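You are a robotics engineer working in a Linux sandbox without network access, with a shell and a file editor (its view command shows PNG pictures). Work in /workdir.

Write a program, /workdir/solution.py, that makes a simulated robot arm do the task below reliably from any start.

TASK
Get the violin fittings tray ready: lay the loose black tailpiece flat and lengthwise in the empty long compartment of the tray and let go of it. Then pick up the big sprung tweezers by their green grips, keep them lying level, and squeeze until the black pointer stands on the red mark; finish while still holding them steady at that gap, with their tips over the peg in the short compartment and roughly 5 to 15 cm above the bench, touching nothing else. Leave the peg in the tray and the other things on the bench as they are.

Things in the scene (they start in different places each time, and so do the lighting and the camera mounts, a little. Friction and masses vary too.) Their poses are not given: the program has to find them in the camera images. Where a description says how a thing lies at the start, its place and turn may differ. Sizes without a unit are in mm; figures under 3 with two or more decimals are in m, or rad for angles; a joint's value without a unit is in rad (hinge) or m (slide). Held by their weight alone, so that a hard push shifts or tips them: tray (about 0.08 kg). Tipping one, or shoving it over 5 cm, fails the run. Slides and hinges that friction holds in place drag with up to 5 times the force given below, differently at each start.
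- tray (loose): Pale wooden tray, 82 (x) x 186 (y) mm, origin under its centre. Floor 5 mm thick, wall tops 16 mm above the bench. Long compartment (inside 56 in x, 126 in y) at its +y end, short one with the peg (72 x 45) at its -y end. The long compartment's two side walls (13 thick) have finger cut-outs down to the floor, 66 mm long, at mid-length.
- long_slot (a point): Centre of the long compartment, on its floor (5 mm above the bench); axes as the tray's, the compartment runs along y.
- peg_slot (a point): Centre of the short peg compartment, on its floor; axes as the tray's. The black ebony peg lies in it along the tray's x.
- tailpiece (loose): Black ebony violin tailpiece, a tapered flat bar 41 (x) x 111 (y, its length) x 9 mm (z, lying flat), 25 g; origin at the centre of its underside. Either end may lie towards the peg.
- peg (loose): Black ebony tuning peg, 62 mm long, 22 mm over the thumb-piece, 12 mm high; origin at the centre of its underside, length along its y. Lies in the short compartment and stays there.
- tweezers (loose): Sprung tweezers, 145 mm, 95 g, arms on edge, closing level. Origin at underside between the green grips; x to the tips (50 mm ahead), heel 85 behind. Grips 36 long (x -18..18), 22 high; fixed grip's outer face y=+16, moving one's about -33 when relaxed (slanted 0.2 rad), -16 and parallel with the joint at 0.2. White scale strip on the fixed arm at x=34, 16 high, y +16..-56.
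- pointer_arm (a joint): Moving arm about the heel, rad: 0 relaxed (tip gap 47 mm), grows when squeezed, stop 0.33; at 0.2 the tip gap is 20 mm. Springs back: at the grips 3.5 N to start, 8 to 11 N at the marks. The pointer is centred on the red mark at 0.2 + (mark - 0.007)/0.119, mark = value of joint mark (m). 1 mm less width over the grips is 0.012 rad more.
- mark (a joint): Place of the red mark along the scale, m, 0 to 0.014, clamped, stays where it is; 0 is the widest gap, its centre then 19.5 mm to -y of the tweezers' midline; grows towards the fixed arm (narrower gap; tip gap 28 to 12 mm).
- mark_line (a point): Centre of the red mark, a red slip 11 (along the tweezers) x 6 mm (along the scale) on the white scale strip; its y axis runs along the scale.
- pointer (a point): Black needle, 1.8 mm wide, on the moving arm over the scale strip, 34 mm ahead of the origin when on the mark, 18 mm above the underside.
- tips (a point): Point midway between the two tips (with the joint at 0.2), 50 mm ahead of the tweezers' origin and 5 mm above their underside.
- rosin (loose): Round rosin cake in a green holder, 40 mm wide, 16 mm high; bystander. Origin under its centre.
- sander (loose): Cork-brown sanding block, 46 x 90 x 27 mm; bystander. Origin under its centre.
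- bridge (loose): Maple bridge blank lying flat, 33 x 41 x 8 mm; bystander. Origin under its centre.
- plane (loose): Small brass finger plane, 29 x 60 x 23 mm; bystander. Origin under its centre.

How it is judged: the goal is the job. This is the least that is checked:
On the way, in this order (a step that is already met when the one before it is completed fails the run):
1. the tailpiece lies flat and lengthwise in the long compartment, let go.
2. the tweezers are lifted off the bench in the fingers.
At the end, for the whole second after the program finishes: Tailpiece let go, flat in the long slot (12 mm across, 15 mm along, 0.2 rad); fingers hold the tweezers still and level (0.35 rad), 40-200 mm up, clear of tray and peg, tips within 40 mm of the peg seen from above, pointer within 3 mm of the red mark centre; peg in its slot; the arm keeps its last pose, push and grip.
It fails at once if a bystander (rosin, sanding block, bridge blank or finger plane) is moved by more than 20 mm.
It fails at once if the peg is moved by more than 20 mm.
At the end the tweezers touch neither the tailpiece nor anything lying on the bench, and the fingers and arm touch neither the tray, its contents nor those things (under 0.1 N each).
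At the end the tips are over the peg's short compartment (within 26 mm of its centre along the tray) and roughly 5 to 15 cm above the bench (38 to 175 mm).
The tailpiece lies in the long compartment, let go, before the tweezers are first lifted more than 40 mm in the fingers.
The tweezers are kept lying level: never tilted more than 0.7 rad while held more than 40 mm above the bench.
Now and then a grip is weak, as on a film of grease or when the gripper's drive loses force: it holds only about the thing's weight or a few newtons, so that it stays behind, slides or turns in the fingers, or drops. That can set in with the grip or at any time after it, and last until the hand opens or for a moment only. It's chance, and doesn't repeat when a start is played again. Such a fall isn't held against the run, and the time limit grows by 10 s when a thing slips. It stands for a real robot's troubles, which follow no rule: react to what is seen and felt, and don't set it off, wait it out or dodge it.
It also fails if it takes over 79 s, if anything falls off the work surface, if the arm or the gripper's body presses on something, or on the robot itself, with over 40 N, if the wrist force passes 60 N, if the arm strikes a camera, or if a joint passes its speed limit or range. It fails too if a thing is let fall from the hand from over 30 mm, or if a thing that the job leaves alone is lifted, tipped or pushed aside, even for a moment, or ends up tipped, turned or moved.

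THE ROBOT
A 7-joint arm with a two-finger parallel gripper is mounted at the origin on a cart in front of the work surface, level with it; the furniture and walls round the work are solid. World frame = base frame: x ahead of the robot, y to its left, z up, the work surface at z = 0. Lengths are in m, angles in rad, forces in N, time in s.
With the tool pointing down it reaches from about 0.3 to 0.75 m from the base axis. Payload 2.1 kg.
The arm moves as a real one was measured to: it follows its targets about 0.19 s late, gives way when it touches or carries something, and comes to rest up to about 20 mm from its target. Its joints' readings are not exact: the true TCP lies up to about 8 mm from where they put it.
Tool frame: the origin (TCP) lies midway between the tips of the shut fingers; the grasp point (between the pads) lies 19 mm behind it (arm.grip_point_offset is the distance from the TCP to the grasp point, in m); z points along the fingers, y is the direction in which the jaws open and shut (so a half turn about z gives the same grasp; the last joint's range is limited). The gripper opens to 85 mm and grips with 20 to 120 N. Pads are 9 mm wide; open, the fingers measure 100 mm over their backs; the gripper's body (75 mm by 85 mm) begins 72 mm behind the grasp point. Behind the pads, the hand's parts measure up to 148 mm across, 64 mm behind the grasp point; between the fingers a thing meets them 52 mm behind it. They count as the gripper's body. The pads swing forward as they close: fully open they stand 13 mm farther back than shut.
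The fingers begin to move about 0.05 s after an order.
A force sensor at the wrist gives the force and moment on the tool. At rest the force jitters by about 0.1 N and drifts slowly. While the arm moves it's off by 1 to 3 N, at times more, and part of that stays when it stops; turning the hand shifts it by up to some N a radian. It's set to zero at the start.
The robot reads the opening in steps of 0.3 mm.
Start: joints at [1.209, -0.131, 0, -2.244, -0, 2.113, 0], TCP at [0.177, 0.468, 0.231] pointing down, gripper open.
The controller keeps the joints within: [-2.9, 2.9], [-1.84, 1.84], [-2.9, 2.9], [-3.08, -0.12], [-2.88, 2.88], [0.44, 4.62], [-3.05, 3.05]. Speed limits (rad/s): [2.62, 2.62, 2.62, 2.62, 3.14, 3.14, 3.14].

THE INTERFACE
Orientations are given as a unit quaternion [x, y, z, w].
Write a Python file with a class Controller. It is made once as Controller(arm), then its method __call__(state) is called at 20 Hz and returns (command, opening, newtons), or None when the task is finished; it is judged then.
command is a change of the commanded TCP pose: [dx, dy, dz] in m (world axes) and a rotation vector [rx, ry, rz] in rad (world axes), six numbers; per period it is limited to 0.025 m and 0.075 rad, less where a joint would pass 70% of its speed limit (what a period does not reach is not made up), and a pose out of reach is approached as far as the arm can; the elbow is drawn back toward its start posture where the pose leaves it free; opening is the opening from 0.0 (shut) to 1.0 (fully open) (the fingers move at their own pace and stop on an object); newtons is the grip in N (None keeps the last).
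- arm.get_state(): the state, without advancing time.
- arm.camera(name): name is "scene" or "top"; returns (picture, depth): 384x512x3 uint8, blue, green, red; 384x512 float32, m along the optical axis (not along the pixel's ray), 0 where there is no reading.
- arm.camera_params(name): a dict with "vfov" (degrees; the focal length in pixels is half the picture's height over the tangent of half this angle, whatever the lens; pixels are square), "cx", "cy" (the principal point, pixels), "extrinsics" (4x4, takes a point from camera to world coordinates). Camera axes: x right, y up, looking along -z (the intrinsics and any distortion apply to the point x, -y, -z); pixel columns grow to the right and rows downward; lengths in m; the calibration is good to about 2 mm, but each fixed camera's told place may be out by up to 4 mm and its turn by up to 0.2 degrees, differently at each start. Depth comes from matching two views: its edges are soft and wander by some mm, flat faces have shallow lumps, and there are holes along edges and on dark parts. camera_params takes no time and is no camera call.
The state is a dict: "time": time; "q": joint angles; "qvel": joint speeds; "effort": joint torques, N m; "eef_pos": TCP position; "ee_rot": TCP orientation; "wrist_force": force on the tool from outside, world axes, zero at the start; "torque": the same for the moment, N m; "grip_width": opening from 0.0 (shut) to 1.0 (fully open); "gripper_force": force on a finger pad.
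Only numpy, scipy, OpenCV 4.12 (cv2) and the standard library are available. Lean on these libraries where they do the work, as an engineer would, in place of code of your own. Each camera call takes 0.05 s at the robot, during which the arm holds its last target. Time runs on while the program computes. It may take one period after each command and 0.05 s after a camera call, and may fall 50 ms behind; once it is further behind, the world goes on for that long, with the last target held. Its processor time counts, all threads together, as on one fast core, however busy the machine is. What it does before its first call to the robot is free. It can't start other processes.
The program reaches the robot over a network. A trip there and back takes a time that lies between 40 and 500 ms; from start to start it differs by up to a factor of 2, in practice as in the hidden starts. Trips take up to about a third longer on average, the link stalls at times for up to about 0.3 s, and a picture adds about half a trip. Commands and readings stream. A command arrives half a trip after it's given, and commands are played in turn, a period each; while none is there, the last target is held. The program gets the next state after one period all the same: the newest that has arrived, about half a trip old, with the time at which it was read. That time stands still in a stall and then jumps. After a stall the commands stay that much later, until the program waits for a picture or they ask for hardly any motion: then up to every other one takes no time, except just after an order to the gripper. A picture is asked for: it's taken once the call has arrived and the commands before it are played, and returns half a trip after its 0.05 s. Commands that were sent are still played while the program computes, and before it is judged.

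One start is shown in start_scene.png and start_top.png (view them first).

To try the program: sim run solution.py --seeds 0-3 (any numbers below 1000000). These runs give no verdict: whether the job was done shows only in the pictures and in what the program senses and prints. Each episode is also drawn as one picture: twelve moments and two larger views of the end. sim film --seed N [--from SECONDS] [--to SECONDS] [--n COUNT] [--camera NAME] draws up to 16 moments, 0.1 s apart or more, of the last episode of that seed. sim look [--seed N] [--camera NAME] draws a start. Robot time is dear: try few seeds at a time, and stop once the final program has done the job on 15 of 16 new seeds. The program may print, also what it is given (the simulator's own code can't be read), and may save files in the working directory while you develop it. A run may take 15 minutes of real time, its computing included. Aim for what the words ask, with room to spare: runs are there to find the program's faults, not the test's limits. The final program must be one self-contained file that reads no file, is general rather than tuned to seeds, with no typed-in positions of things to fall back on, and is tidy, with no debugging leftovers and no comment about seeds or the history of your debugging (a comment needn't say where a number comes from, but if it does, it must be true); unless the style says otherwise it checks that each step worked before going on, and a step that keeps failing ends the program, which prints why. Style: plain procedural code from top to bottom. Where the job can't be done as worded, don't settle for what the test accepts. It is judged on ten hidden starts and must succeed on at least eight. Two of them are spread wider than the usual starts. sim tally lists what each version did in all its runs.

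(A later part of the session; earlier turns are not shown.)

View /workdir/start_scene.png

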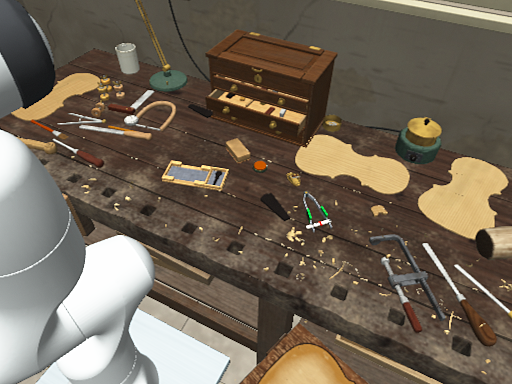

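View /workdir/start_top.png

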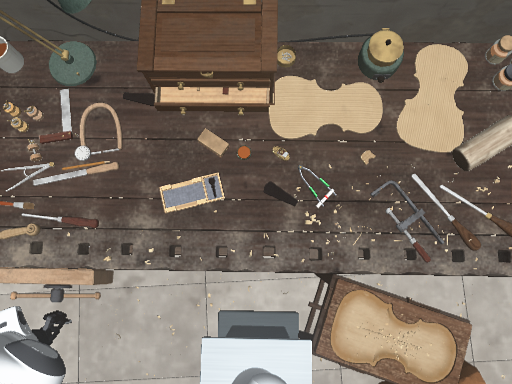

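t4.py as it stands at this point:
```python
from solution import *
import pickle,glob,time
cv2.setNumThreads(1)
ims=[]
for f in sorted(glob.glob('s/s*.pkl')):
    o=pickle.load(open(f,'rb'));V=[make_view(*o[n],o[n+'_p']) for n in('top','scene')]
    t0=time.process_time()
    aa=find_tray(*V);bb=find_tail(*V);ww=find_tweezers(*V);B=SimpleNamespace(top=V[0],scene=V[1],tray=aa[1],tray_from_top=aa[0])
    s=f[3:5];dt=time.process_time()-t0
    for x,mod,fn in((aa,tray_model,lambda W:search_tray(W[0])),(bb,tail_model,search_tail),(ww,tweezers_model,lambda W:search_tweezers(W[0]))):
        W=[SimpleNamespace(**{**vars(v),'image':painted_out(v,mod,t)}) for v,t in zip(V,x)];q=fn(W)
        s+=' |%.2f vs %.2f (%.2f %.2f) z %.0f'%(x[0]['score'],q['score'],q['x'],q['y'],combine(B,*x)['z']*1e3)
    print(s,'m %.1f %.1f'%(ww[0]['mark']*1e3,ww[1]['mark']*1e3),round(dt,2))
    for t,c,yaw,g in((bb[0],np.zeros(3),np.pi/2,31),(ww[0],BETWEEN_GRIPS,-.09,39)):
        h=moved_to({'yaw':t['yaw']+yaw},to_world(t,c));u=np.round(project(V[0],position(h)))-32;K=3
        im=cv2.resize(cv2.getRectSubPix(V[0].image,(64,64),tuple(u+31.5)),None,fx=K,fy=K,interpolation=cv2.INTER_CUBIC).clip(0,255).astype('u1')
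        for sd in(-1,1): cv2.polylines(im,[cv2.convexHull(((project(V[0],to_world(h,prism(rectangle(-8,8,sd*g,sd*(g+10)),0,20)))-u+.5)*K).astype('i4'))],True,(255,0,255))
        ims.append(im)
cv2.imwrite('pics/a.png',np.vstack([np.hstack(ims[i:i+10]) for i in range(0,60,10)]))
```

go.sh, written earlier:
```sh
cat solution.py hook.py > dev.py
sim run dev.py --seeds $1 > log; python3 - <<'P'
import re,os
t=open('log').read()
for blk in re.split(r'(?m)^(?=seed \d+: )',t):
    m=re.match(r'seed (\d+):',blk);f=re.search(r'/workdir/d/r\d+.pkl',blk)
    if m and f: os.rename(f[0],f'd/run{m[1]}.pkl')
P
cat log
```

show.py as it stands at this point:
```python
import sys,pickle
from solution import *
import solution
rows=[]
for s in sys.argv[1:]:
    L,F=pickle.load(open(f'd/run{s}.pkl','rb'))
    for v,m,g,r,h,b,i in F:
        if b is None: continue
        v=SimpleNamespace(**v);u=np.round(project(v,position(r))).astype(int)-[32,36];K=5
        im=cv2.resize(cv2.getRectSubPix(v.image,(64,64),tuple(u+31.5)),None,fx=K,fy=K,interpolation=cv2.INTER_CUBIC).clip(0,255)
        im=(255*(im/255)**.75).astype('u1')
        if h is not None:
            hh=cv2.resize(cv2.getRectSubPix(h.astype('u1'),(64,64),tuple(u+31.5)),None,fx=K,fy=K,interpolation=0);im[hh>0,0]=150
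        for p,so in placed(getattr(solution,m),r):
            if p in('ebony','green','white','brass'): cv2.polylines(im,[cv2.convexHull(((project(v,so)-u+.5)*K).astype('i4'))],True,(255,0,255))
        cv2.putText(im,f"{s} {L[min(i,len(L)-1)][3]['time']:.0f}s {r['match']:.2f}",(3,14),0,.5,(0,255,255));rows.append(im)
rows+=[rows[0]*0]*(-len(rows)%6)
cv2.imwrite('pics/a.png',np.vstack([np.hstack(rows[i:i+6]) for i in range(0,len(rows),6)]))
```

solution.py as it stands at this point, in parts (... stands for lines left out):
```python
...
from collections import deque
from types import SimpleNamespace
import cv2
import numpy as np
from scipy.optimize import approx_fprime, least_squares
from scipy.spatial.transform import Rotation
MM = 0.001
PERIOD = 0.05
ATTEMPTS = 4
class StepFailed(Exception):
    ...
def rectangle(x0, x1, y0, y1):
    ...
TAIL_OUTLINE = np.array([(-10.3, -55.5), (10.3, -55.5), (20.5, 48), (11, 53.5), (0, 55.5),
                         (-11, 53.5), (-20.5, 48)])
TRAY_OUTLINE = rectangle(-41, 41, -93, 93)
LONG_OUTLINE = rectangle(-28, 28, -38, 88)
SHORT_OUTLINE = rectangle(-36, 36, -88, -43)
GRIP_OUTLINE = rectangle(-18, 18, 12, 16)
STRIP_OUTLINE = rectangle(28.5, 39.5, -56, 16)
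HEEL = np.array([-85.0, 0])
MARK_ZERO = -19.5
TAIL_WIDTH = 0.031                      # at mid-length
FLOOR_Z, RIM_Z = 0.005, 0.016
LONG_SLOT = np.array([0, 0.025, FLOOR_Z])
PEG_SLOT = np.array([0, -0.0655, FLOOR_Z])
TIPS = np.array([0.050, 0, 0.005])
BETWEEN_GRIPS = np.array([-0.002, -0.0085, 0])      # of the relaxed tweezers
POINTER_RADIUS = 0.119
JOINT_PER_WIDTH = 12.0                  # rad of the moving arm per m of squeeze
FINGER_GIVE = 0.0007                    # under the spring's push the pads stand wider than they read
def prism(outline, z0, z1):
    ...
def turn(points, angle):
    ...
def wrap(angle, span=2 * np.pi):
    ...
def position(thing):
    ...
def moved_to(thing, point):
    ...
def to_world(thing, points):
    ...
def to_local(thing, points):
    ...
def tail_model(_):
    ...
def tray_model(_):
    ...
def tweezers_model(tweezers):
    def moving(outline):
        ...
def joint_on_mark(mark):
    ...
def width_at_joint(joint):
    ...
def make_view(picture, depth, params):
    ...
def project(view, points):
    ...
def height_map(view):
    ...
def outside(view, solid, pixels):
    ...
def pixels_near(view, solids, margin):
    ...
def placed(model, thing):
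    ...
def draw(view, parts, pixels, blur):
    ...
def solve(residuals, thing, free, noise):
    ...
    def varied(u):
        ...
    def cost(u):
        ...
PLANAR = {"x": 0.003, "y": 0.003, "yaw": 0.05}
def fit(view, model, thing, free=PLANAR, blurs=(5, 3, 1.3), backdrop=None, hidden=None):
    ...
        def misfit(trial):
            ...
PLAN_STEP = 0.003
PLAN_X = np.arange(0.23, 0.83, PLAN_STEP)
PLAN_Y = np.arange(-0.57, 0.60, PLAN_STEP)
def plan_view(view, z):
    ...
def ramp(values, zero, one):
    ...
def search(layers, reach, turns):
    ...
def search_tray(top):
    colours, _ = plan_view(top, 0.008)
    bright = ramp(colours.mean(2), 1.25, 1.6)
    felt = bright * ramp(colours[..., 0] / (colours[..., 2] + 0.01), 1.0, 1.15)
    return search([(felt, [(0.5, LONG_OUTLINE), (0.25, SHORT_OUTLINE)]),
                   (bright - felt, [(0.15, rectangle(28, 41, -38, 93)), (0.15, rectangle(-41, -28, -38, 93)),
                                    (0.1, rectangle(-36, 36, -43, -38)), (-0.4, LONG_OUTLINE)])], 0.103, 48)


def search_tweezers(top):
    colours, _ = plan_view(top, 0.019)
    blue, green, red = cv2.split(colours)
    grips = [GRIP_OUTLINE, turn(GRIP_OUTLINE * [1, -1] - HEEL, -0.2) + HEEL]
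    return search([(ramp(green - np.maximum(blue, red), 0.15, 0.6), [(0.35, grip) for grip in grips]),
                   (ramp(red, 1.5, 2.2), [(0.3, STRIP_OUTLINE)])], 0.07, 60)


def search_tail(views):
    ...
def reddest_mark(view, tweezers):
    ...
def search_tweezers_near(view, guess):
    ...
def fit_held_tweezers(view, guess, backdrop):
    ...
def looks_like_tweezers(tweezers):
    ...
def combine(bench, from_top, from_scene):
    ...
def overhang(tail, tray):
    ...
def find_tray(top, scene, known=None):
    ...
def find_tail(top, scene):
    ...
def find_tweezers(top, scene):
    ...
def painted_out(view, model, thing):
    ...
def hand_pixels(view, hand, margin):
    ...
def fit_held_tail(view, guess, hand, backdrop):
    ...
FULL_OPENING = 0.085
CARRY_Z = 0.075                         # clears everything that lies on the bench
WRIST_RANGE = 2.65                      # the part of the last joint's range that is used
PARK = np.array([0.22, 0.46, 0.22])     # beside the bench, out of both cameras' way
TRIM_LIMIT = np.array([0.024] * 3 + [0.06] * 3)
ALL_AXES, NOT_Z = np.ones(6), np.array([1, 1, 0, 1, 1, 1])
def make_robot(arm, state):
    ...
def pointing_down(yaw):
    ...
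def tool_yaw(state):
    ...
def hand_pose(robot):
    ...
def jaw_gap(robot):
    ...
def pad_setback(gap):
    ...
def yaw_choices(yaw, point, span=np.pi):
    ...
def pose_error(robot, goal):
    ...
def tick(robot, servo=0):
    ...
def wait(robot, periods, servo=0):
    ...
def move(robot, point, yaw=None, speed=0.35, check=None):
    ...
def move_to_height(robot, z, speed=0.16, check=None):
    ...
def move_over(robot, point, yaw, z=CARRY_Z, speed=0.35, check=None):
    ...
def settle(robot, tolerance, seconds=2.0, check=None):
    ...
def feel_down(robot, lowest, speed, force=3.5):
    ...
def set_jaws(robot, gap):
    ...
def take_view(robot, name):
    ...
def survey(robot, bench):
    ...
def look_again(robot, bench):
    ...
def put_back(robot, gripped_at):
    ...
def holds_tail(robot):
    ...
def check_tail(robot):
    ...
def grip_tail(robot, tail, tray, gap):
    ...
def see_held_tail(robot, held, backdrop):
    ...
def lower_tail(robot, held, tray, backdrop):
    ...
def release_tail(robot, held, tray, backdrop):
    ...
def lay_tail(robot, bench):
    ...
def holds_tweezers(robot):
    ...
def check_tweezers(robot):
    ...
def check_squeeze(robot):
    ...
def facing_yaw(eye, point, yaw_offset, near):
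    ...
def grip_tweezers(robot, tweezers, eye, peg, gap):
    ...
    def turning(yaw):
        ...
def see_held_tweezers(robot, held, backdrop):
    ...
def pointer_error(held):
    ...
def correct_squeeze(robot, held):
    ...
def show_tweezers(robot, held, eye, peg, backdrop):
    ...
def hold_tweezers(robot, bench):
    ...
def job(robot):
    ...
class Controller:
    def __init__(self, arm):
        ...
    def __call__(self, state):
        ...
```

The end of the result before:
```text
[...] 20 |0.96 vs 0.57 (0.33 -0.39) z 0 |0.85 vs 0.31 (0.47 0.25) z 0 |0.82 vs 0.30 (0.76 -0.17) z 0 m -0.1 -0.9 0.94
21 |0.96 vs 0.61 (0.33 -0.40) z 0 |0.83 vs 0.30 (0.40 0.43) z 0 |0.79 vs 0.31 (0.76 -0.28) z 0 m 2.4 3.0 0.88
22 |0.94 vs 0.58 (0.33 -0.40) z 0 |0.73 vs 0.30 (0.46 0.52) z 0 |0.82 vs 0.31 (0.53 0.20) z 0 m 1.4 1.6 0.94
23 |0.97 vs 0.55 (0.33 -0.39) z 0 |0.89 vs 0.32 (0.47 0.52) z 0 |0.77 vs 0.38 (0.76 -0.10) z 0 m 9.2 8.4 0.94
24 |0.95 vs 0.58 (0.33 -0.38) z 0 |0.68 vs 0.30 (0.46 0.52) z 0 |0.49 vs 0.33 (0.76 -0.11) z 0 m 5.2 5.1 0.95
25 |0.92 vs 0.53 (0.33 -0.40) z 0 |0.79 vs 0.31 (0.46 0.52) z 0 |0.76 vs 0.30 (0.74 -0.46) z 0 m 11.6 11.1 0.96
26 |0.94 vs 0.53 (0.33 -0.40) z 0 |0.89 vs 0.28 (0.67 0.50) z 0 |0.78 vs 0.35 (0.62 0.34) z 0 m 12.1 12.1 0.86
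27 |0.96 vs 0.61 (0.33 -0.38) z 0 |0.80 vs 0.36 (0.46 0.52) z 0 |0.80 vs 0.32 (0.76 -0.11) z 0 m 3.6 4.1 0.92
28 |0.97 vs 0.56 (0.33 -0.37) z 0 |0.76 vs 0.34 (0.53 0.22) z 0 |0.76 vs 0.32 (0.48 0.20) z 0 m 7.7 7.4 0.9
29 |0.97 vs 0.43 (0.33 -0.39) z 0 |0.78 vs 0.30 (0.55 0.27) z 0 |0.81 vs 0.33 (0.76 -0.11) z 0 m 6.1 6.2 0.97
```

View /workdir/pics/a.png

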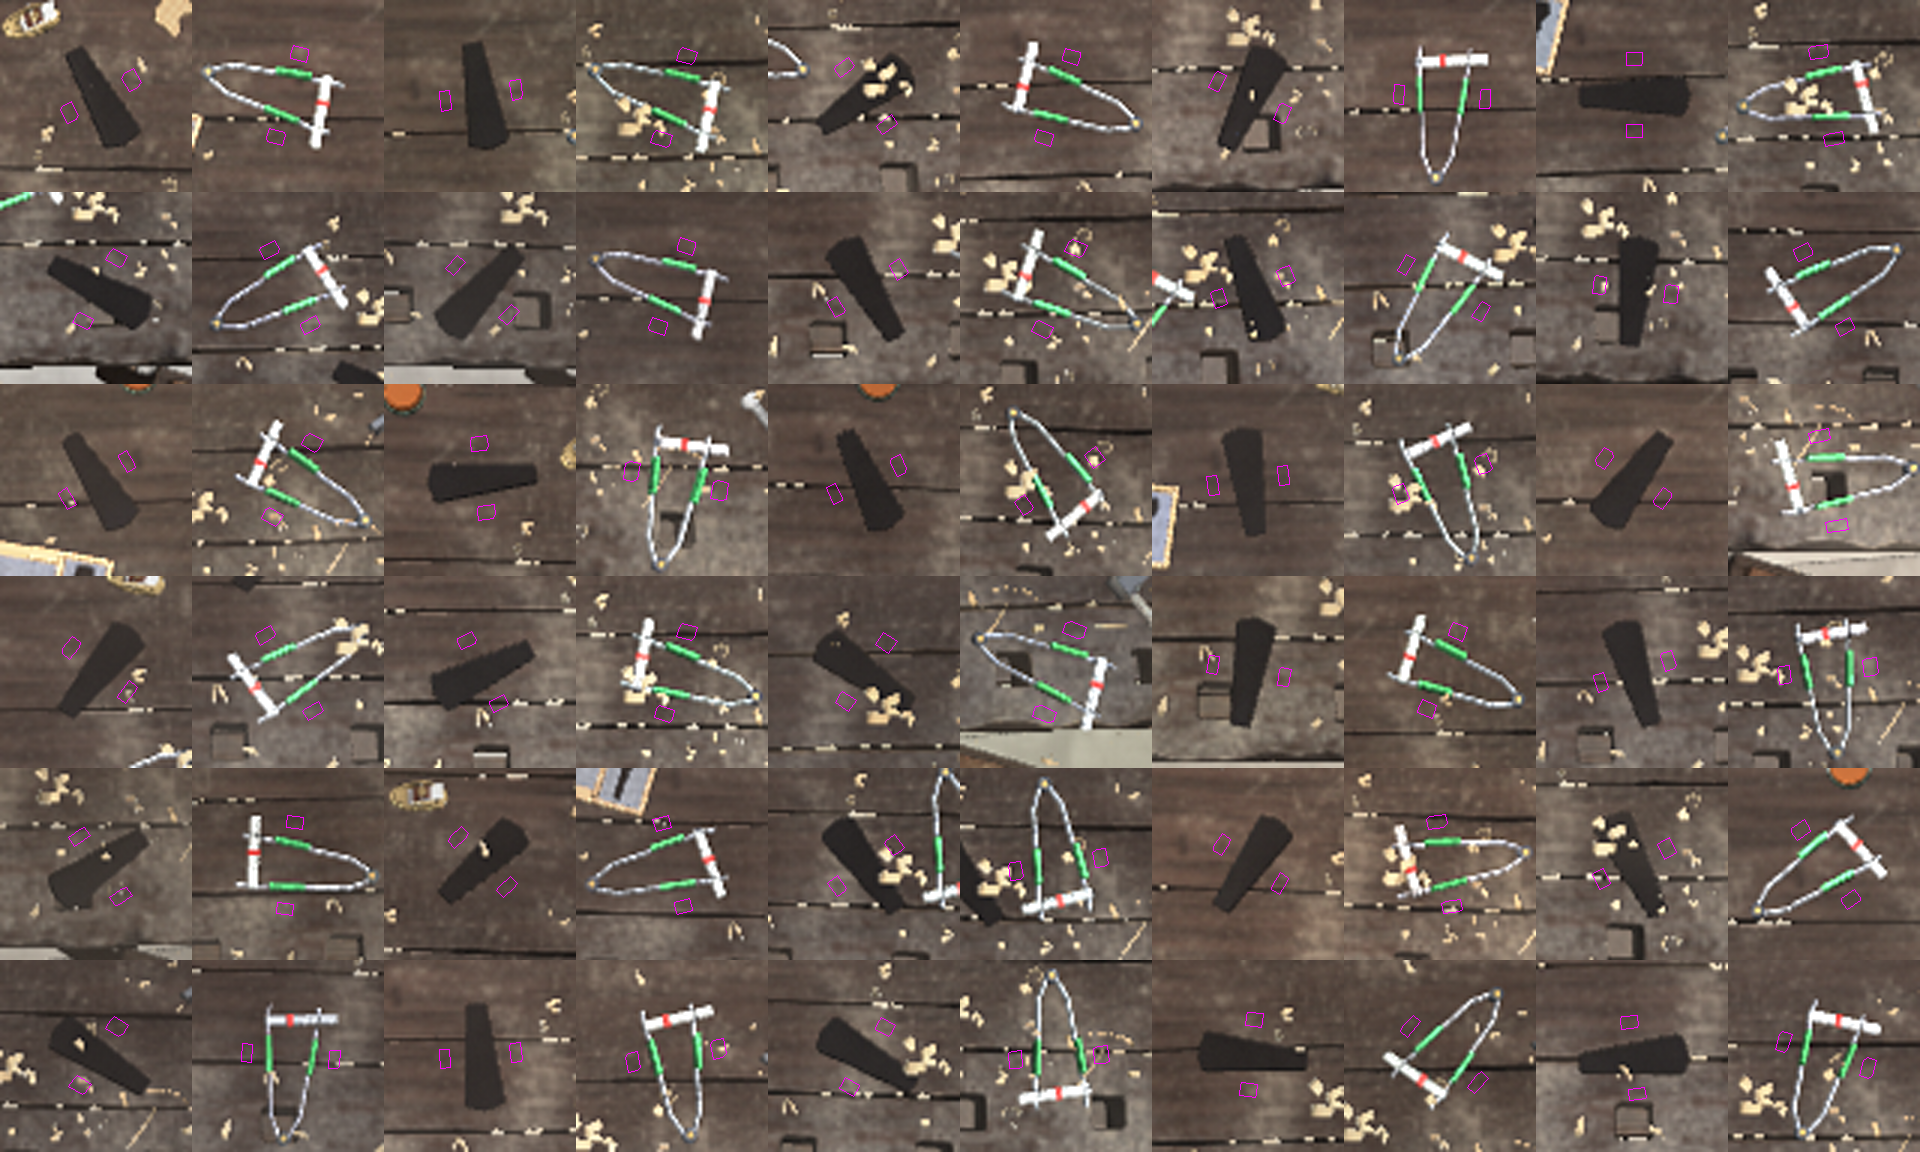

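```bash
cd /workdir; python3 - <<'E'
s=open('solution.py').read()
def rep(a,b):
    global s
    assert s.count(a)==1,a
    s=s.replace(a,b)
rep('''    colours, _ = plan_view(top, 0.008)
    bright = ramp(colours.mean(2), 1.25, 1.6)''','''    colours, heights = plan_view(top, 0.008)
    bright = ramp(colours.mean(2), 1.25, 1.6) * (np.abs(heights) < 0.05)''')
rep('ramp(green - np.maximum(blue, red), 0.15, 0.6), [(0.35, grip)','ramp(green - np.maximum(blue, red), 0.1, 0.4), [(0.4, grip)')
rep('[(0.3, STRIP_OUTLINE)]','[(0.2, STRIP_OUTLINE)]')
open('solution.py','w').write(s)
E
OMP_NUM_THREADS=1 OPENBLAS_NUM_THREADS=1 python3 t4.py | awk '{print $1,$2,$4,"|",$9,$11,"|",$16,$18,$19,$20,$24,$25}' | column -c 200
cp hook.py hook0.py
cat > inj.py <<'E'

DONE=[]
_lower=lower_tail;_show=show_tweezers
def drop(robot,gap):
    o=robot.opening;robot.opening=gap;yield from wait(robot,8);yield from move_to_height(robot,.06,speed=.3);robot.opening=o;yield from wait(robot,12)
def lower_tail(robot,held,tray,backdrop):
    if 'tail' in MODE and not DONE:
        DONE.append(1)
        if MODE=='tail_low':
            yield from move_to_height(robot,.025);yield from wait(robot,5)
        else:
            yield from move_to_height(robot,.07);p=to_world(tray,LONG_SLOT+[0,.022,0])
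            yaw=min(yaw_choices(tray['yaw']-held['yaw']+.12,p),key=lambda y:abs(y-robot.goal[3]))
            yield from move_over(robot,p,yaw);yield from move_to_height(robot,.026);yield from settle(robot,.004,1)
        yield from drop(robot,.06)
    yield from _lower(robot,held,tray,backdrop)
def show_tweezers(robot,held,eye,peg,backdrop):
    if 'twee' in MODE and not DONE:
        DONE.append(1)
        if MODE=='twee_low':
            yield from move_to_height(robot,.028);yield from wait(robot,5)
        else:
            yield from move_to_height(robot,.07);yaw=facing_yaw(eye,peg,held['yaw'],robot.goal[3])
            yield from move_over(robot,peg[:2]-turn(to_world(held,TIPS)[:2],yaw),yaw);yield from move_to_height(robot,.032);yield from settle(robot,.004,1)
        yield from drop(robot,.07)
    yield from _show(robot,held,eye,peg,backdrop)
E
i=23; for m in tail_low tail_rim twee_low twee_rim; do (cat hook0.py; echo "MODE='$m'"; cat inj.py) > hook.py; echo == $m; bash go.sh $i; i=$((i+1)); done; cp hook0.py hook.py
```

```text
== tail_low
seed 23: ran (56.28 s, 1.58 s of it while the program computed)
  peaks (forces smoothed over 0.04 s; joint_speed as a share of its limit): {'wrist_N': 10.79, 'joint_speed': 0.56}
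  printed:
      t 8.9 grip_tail touch -3.2 bench None err [0.9 0.2 0.  1.1 0.7 1.4] lag 11
    12.0 s: the tailpiece is not in the fingers
      t 25.1 grip_tail touch -3.3 bench 3.1 err [ 0.9  0.2  0.   1.4 -0.2 -0.1] lag 11
      fit tail_model match 0.99 d [ 0.6 -0.2  0. ] dyaw -0.024  over 0.7
      t 34.2 lower_tail touch 7.3 bench 3.1 err [-0.2  0.2  0.   0.1  2.2 -2.2] lag 11
      fit tail_model match 0.99 d [-0.9 -2.3  0. ] dyaw -0.009  over -5.0
      t 44.1 grip_tweezers touch None bench 3.1 err [-1.1 -0.8 -2.3 -6.7  2.4 -0.2] lag 11
      fit tweezers_model match 0.89 d [-0.2 -0.4  0. ] dyaw 0.001 pitch -0.015 ptr -0.9 mark 8.7 
      fit tweezers_model match 0.89 d [1.1 0.6 0. ] dyaw -0.002 pitch 0.006 ptr -0.6 mark 8.7 
    done: pointer -0.6 mm from the mark, tips 3 mm from the peg and 90 mm up
      width 30.5 force 9.2 /workdir/d/r2124.pkl
seed 23 drawn, picture: /workdir/pics/film_59_23.png
1 run
== tail_rim
seed 24: stopped at 79.00 s: out of time (79.0 s, 1.52 s of it while the program computed)
  peaks (forces smoothed over 0.04 s; joint_speed as a share of its limit): {'wrist_N': 13.63, 'joint_speed': 0.24}
  printed:
      t 9.3 grip_tail touch -3.3 bench None err [-0.3  0.5  0.   2.4  0.2  2.3] lag 12
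    17.1 s: the tailpiece is not in the fingers
      t 27.5 grip_tail touch None bench 2.9 err [-0.3 -0.5 -2.  -1.1 -0.9 -1. ] lag 12
      fit tail_model match 0.94 d [0.  0.1 0. ] dyaw 0.024  over 8.8
      t 35.5 lower_tail touch 9.9 bench 2.9 err [ 1.9 -1.1  0.  -0.4 -9.   4.5] lag 12
      fit tail_model match 0.92 d [-0.  -0.4  0. ] dyaw 0.037  over -6.8
      t 42.8 lower_tail touch 9.8 bench 2.9 err [1.6 1.2 0.  1.  0.4 0.5] lag 12
      fit tail_model match 0.95 d [ 0.5 -0.7  0. ] dyaw 0.036  over -6.4
      t 49.3 lower_tail touch 10.1 bench 2.9 err [ 4.8  2.8  0.   8.3 -7.8  1.3] lag 12
    49.3 s: the tailpiece keeps landing on the rim
      t 54.3 put_back touch None bench 2.9 err [-0.3  0.9 -2.2  2.9  2.6 -4. ] lag 12
      t 65.0 grip_tail touch None bench 2.9 err [-0.  -0.4 -2.  -1.6 -1.6 -0.9] lag 12
      fit tail_model match 0.85 d [ 2.6 -1.2  0. ] dyaw -0.054  over 8.0
      t 73.4 lower_tail touch 7.4 bench 2.9 err [-0.1  0.3  0.   2.2 -1.3 -2.2] lag 12
      fit tail_model match 0.82 d [-0.5  8.7  0. ] dyaw 0.041  over 0.9
    76.2 s: the tailpiece does not seem to lie in the slot
      width 55.2 force 0.0 /workdir/d/r2150.pkl
seed 24 drawn, picture: /workdir/pics/film_60_24.png
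1 run
== twee_low
seed 25: ran (55.44 s, 1.91 s of it while the program computed)
  peaks (forces smoothed over 0.04 s; joint_speed as a share of its limit): {'wrist_N': 11.91, 'joint_speed': 0.42}
  printed:
      t 9.4 grip_tail touch -2.9 bench None err [0.4 0.1 0.  1.3 0.2 0.6] lag 10
      fit tail_model match 0.97 d [ 0.2 -0.1  0. ] dyaw -0.011  over 0.3
      t 18.7 lower_tail touch 7.3 bench 3.4 err [ 0.3 -0.3  0.  -0.4 -0.5  6.1] lag 10
      fit tail_model match 0.97 d [ 1.  -0.5  0. ] dyaw -0.003  over -6.9
      t 28.2 grip_tweezers touch None bench 3.4 err [-0.3 -0.6 -1.9 -3.9  0.3  0.8] lag 10
    32.1 s: the tweezers are not in the fingers
      t 44.3 grip_tweezers touch None bench 3.4 err [-0.5 -0.4 -1.8 -4.2  0.5 -3. ] lag 11
      fit tweezers_model match 0.92 d [-0.2 -0.2  0. ] dyaw -0.004 pitch -0.008 ptr -0.3 mark 11.1 
      fit tweezers_model match 0.87 d [-0.6 -0.3  0. ] dyaw -0.005 pitch -0.017 ptr 0.1 mark 11.1 
    done: pointer +0.1 mm from the mark, tips 5 mm from the peg and 87 mm up
      width 28.8 force 11.5 /workdir/d/r2175.pkl
seed 25 drawn, picture: /workdir/pics/film_61_25.png
1 run
== twee_rim
seed 26: stopped at 79.00 s: out of time (79.0 s, 2.59 s of it while the program computed)
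  peaks (forces smoothed over 0.04 s; joint_speed as a share of its limit): {'wrist_N': 8.41, 'joint_speed': 0.55}
  printed:
      t 8.8 grip_tail touch -3.3 bench None err [-0.3  0.5  0.   1.6  0.3 -3.1] lag 11
      fit tail_model match 0.98 d [ 0.3 -0.1  0. ] dyaw -0.044  over 2.0
      t 17.7 lower_tail touch 8.3 bench 2.9 err [-0.2  0.2  0.   0.5 -0.5  1.1] lag 11
      fit tail_model match 0.98 d [2.1 0.3 0. ] dyaw -0.012  over -6.9
      t 28.0 grip_tweezers touch None bench 2.9 err [ 0.6 -0.2 -2.6 -0.  -0.3 -0.1] lag 11
    38.3 s: the tweezers are not in the fingers
      t 48.8 grip_tweezers touch None bench 2.9 err [ 0.3  0.3 -1.7  0.4  0.2 -1.9] lag 11
      fit tweezers_model match 0.70 d [-3.5 -0.7  0. ] dyaw 0.018 pitch -0.064 ptr -0.7 mark 12.1 
    52.7 s: the tweezers have moved in the fingers
      t 57.1 put_back touch None bench 2.9 err [ 0.2  0.4 -4.6 -0.   1.9 -0.3] lag 11
      t 67.7 grip_tweezers touch None bench 2.9 err [ 0.1  0.2 -1.8  0.1 -0.1 -0.7] lag 11
      fit tweezers_model match 0.65 d [-7.4 -3.1  0. ] dyaw 0.007 pitch -0.128 ptr 2.3 mark 12.1 
    71.7 s: the tweezers have moved in the fingers
      t 76.0 put_back touch None bench 2.9 err [ 0.8  0.3 -3.6 -0.6  1.   2.5] lag 11
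      width 70.1 force 0.0 /workdir/d/r2200.pkl
seed 26 drawn, picture: /workdir/pics/film_62_26.png
1 run
bash: column: command not found
```

```bash
cd /workdir; sed -i 's/if b is None: continue/if b is None and (i==0 or m=="tray_model"): continue/' show.py; python3 show.py 24 26; python3 - <<'E'
import pickle
for s in(24,26):
  L,F=pickle.load(open(f'd/run{s}.pkl','rb'))
  for f in F:
    r=f[3];print(s,f[6],f[1],['%.4f'%r[k] for k in('x','y','z','yaw')],r['colours'].get('green'),r['colours'].get('white'))
E
OMP_NUM_THREADS=1 OPENBLAS_NUM_THREADS=1 sed 's/pics\/a.png/pics\/b.png/' t4.py | python3 - | awk '{printf "%s %s %s %s %s %s %s; ", $1,$2,$4,$9,$11,$16,$18}'
```

View /workdir/pics/a.png

```text
24 0 tray_model ['0.4681', '0.3218', '0.0000', '0.0049'] None None
24 0 tray_model ['0.4703', '0.3186', '0.0000', '0.0046'] None None
24 0 tail_model ['0.4736', '-0.1753', '0.0000', '-1.1320'] None None
24 0 tail_model ['0.4766', '-0.1779', '0.0000', '-1.1190'] None None
24 368 tray_model ['0.4681', '0.3223', '0.0000', '0.0056'] None None
24 368 tray_model ['0.4702', '0.3191', '0.0000', '0.0056'] None None
24 368 tail_model ['0.4629', '0.3778', '0.0000', '0.1110'] None None
24 368 tail_model ['0.4731', '0.3893', '0.0000', '0.0186'] None None
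24 563 tail_model ['0.4686', '0.3281', '0.0341', '0.0352'] None None
24 692 tail_model ['0.4707', '0.3448', '0.0355', '0.0194'] None None
24 826 tail_model ['0.4699', '0.3452', '0.0351', '0.0046'] None None
24 1060 tray_model ['0.4722', '0.3224', '0.0000', '-0.0590'] None None
24 1060 tray_model ['0.4742', '0.3194', '0.0000', '-0.0611'] None None
24 1060 tail_model ['0.4549', '0.3731', '0.0000', '0.2265'] None None
24 1060 tail_model ['0.4647', '0.3865', '0.0000', '0.1313'] None None
24 1265 tail_model ['0.4736', '0.3292', '0.0343', '-0.0974'] None None
24 1392 tail_model ['0.4753', '0.3530', '0.0050', '0.0333'] None None
26 0 tray_model ['0.6336', '0.2610', '0.0000', '0.1238'] None None
26 0 tray_model ['0.6316', '0.2604', '0.0000', '0.1322'] None None
26 0 tail_model ['0.5348', '-0.0399', '0.0000', '1.6524'] None None
26 0 tail_model ['0.5356', '-0.0404', '0.0000', '1.6503'] None None
26 264 tail_model ['0.6165', '0.2872', '0.0325', '0.0918'] None None
26 365 tail_model ['0.6304', '0.2854', '0.0050', '0.1634'] None None
26 365 tweezers_model ['0.5766', '-0.2363', '0.0000', '0.2351'] [185.27194597 283.59193804 140.69155936] [244.70771558 246.34260402 245.88205127]
26 365 tweezers_model ['0.5782', '-0.2364', '0.0000', '0.2351'] [ 85.03169349 241.20490955   0.65357742] [243.56285852 246.60404637 243.36911345]
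26 784 tray_model ['0.6337', '0.2611', '0.0000', '0.1258'] None None
26 784 tray_model ['0.6321', '0.2609', '0.0000', '0.1327'] None None
26 784 tweezers_model ['0.6773', '0.2237', '0.0000', '-2.3941'] [180.2326125  278.98224044 130.34655371] [256.10615443 256.13247228 253.89280858]
26 784 tweezers_model ['0.6883', '0.2321', '0.0000', '-2.3865'] [113.36552972 260.73197774  17.89564669] [256.6583277  260.84846279 256.90956727]
26 970 tweezers_model ['0.6705', '0.2530', '0.0616', '-2.4345'] [108.29796067 101.67994571 104.35287546] [171.22817996 179.56699514 179.37053026]
26 1126 tray_model ['0.6379', '0.2557', '0.0000', '0.0909'] None None
26 1126 tray_model ['0.6364', '0.2551', '0.0000', '0.0962'] None None
26 1126 tweezers_model ['0.6741', '0.2359', '0.0000', '-2.5228'] [152.00071324 261.48413025 106.88570907] [253.16898674 253.1342305  250.69805998]
26 1126 tweezers_model ['0.6907', '0.2481', '0.0000', '-2.4701'] [ 73.72774219 196.76019287  34.98427368] [248.99950685 254.08198081 253.53014649]
26 1307 tweezers_model ['0.6602', '0.2562', '0.0628', '-2.5100'] [66.3448283  67.59180581 74.78429727] [139.25127478 146.06951561 144.89668761]
00 |0.94 0.28 |0.89 0.32 |0.87 0.39; 01 |0.95 0.28 |0.82 0.31 |0.91 0.34; 02 |0.95 0.33 |0.60 0.32 |0.89 0.39; 03 |0.88 0.31 |0.79 0.35 |0.89 0.42; 04 |0.96 0.30 |0.87 0.30 |0.94 0.24; 05 |0.97 0.30 |0.88 0.29 |0.82 0.25; 06 |0.93 0.29 |0.80 0.30 |0.88 0.22; 07 |0.97 0.36 |0.92 0.29 |0.89 0.32; 08 |0.94 0.29 |0.86 0.34 |0.90 0.33; 09 |0.94 0.35 |0.79 0.30 |0.84 0.26; 10 |0.93 0.27 |0.90 0.33 |0.89 0.39; 11 |0.96 0.28 |0.91 0.36 |0.89 0.34; 12 |0.91 0.29 |0.83 0.28 |0.79 0.23; 13 |0.97 0.31 |0.88 0.27 |0.86 0.22; 14 |0.93 0.38 |0.90 0.30 |0.75 0.42; 15 |0.95 0.30 |0.76 0.30 |0.83 0.25; 16 |0.94 0.32 |0.84 0.34 |0.90 0.42; 17 |0.93 0.27 |0.75 0.31 |0.90 0.21; 18 |0.95 0.31 |0.76 0.32 |0.89 0.38; 19 |0.95 0.28 |0.84 0.26 |0.88 0.28; 20 |0.96 0.32 |0.85 0.31 |0.88 0.21; 21 |0.96 0.32 |0.83 0.30 |0.86 0.21; 22 |0.94 0.32 |0.73 0.30 |0.90 0.26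; 23 |0.97 0.31 |0.89 0.32 |0.87 0.44; 24 |0.95 0.30 |0.68 0.30 |0.66 0.38; 25 |0.92 0.27 |0.79 0.31 |0.81 0.23; 26 |0.94 0.30 |0.89 0.28 |0.88 0.40; 27 |0.96 0.33 |0.80 0.36 |0.87 0.31; 28 |0.97 0.28 |0.76 0.34 |0.86 0.30; 29 |0.97 0.28 |0.78 0.30 |0.89 0.35;
```

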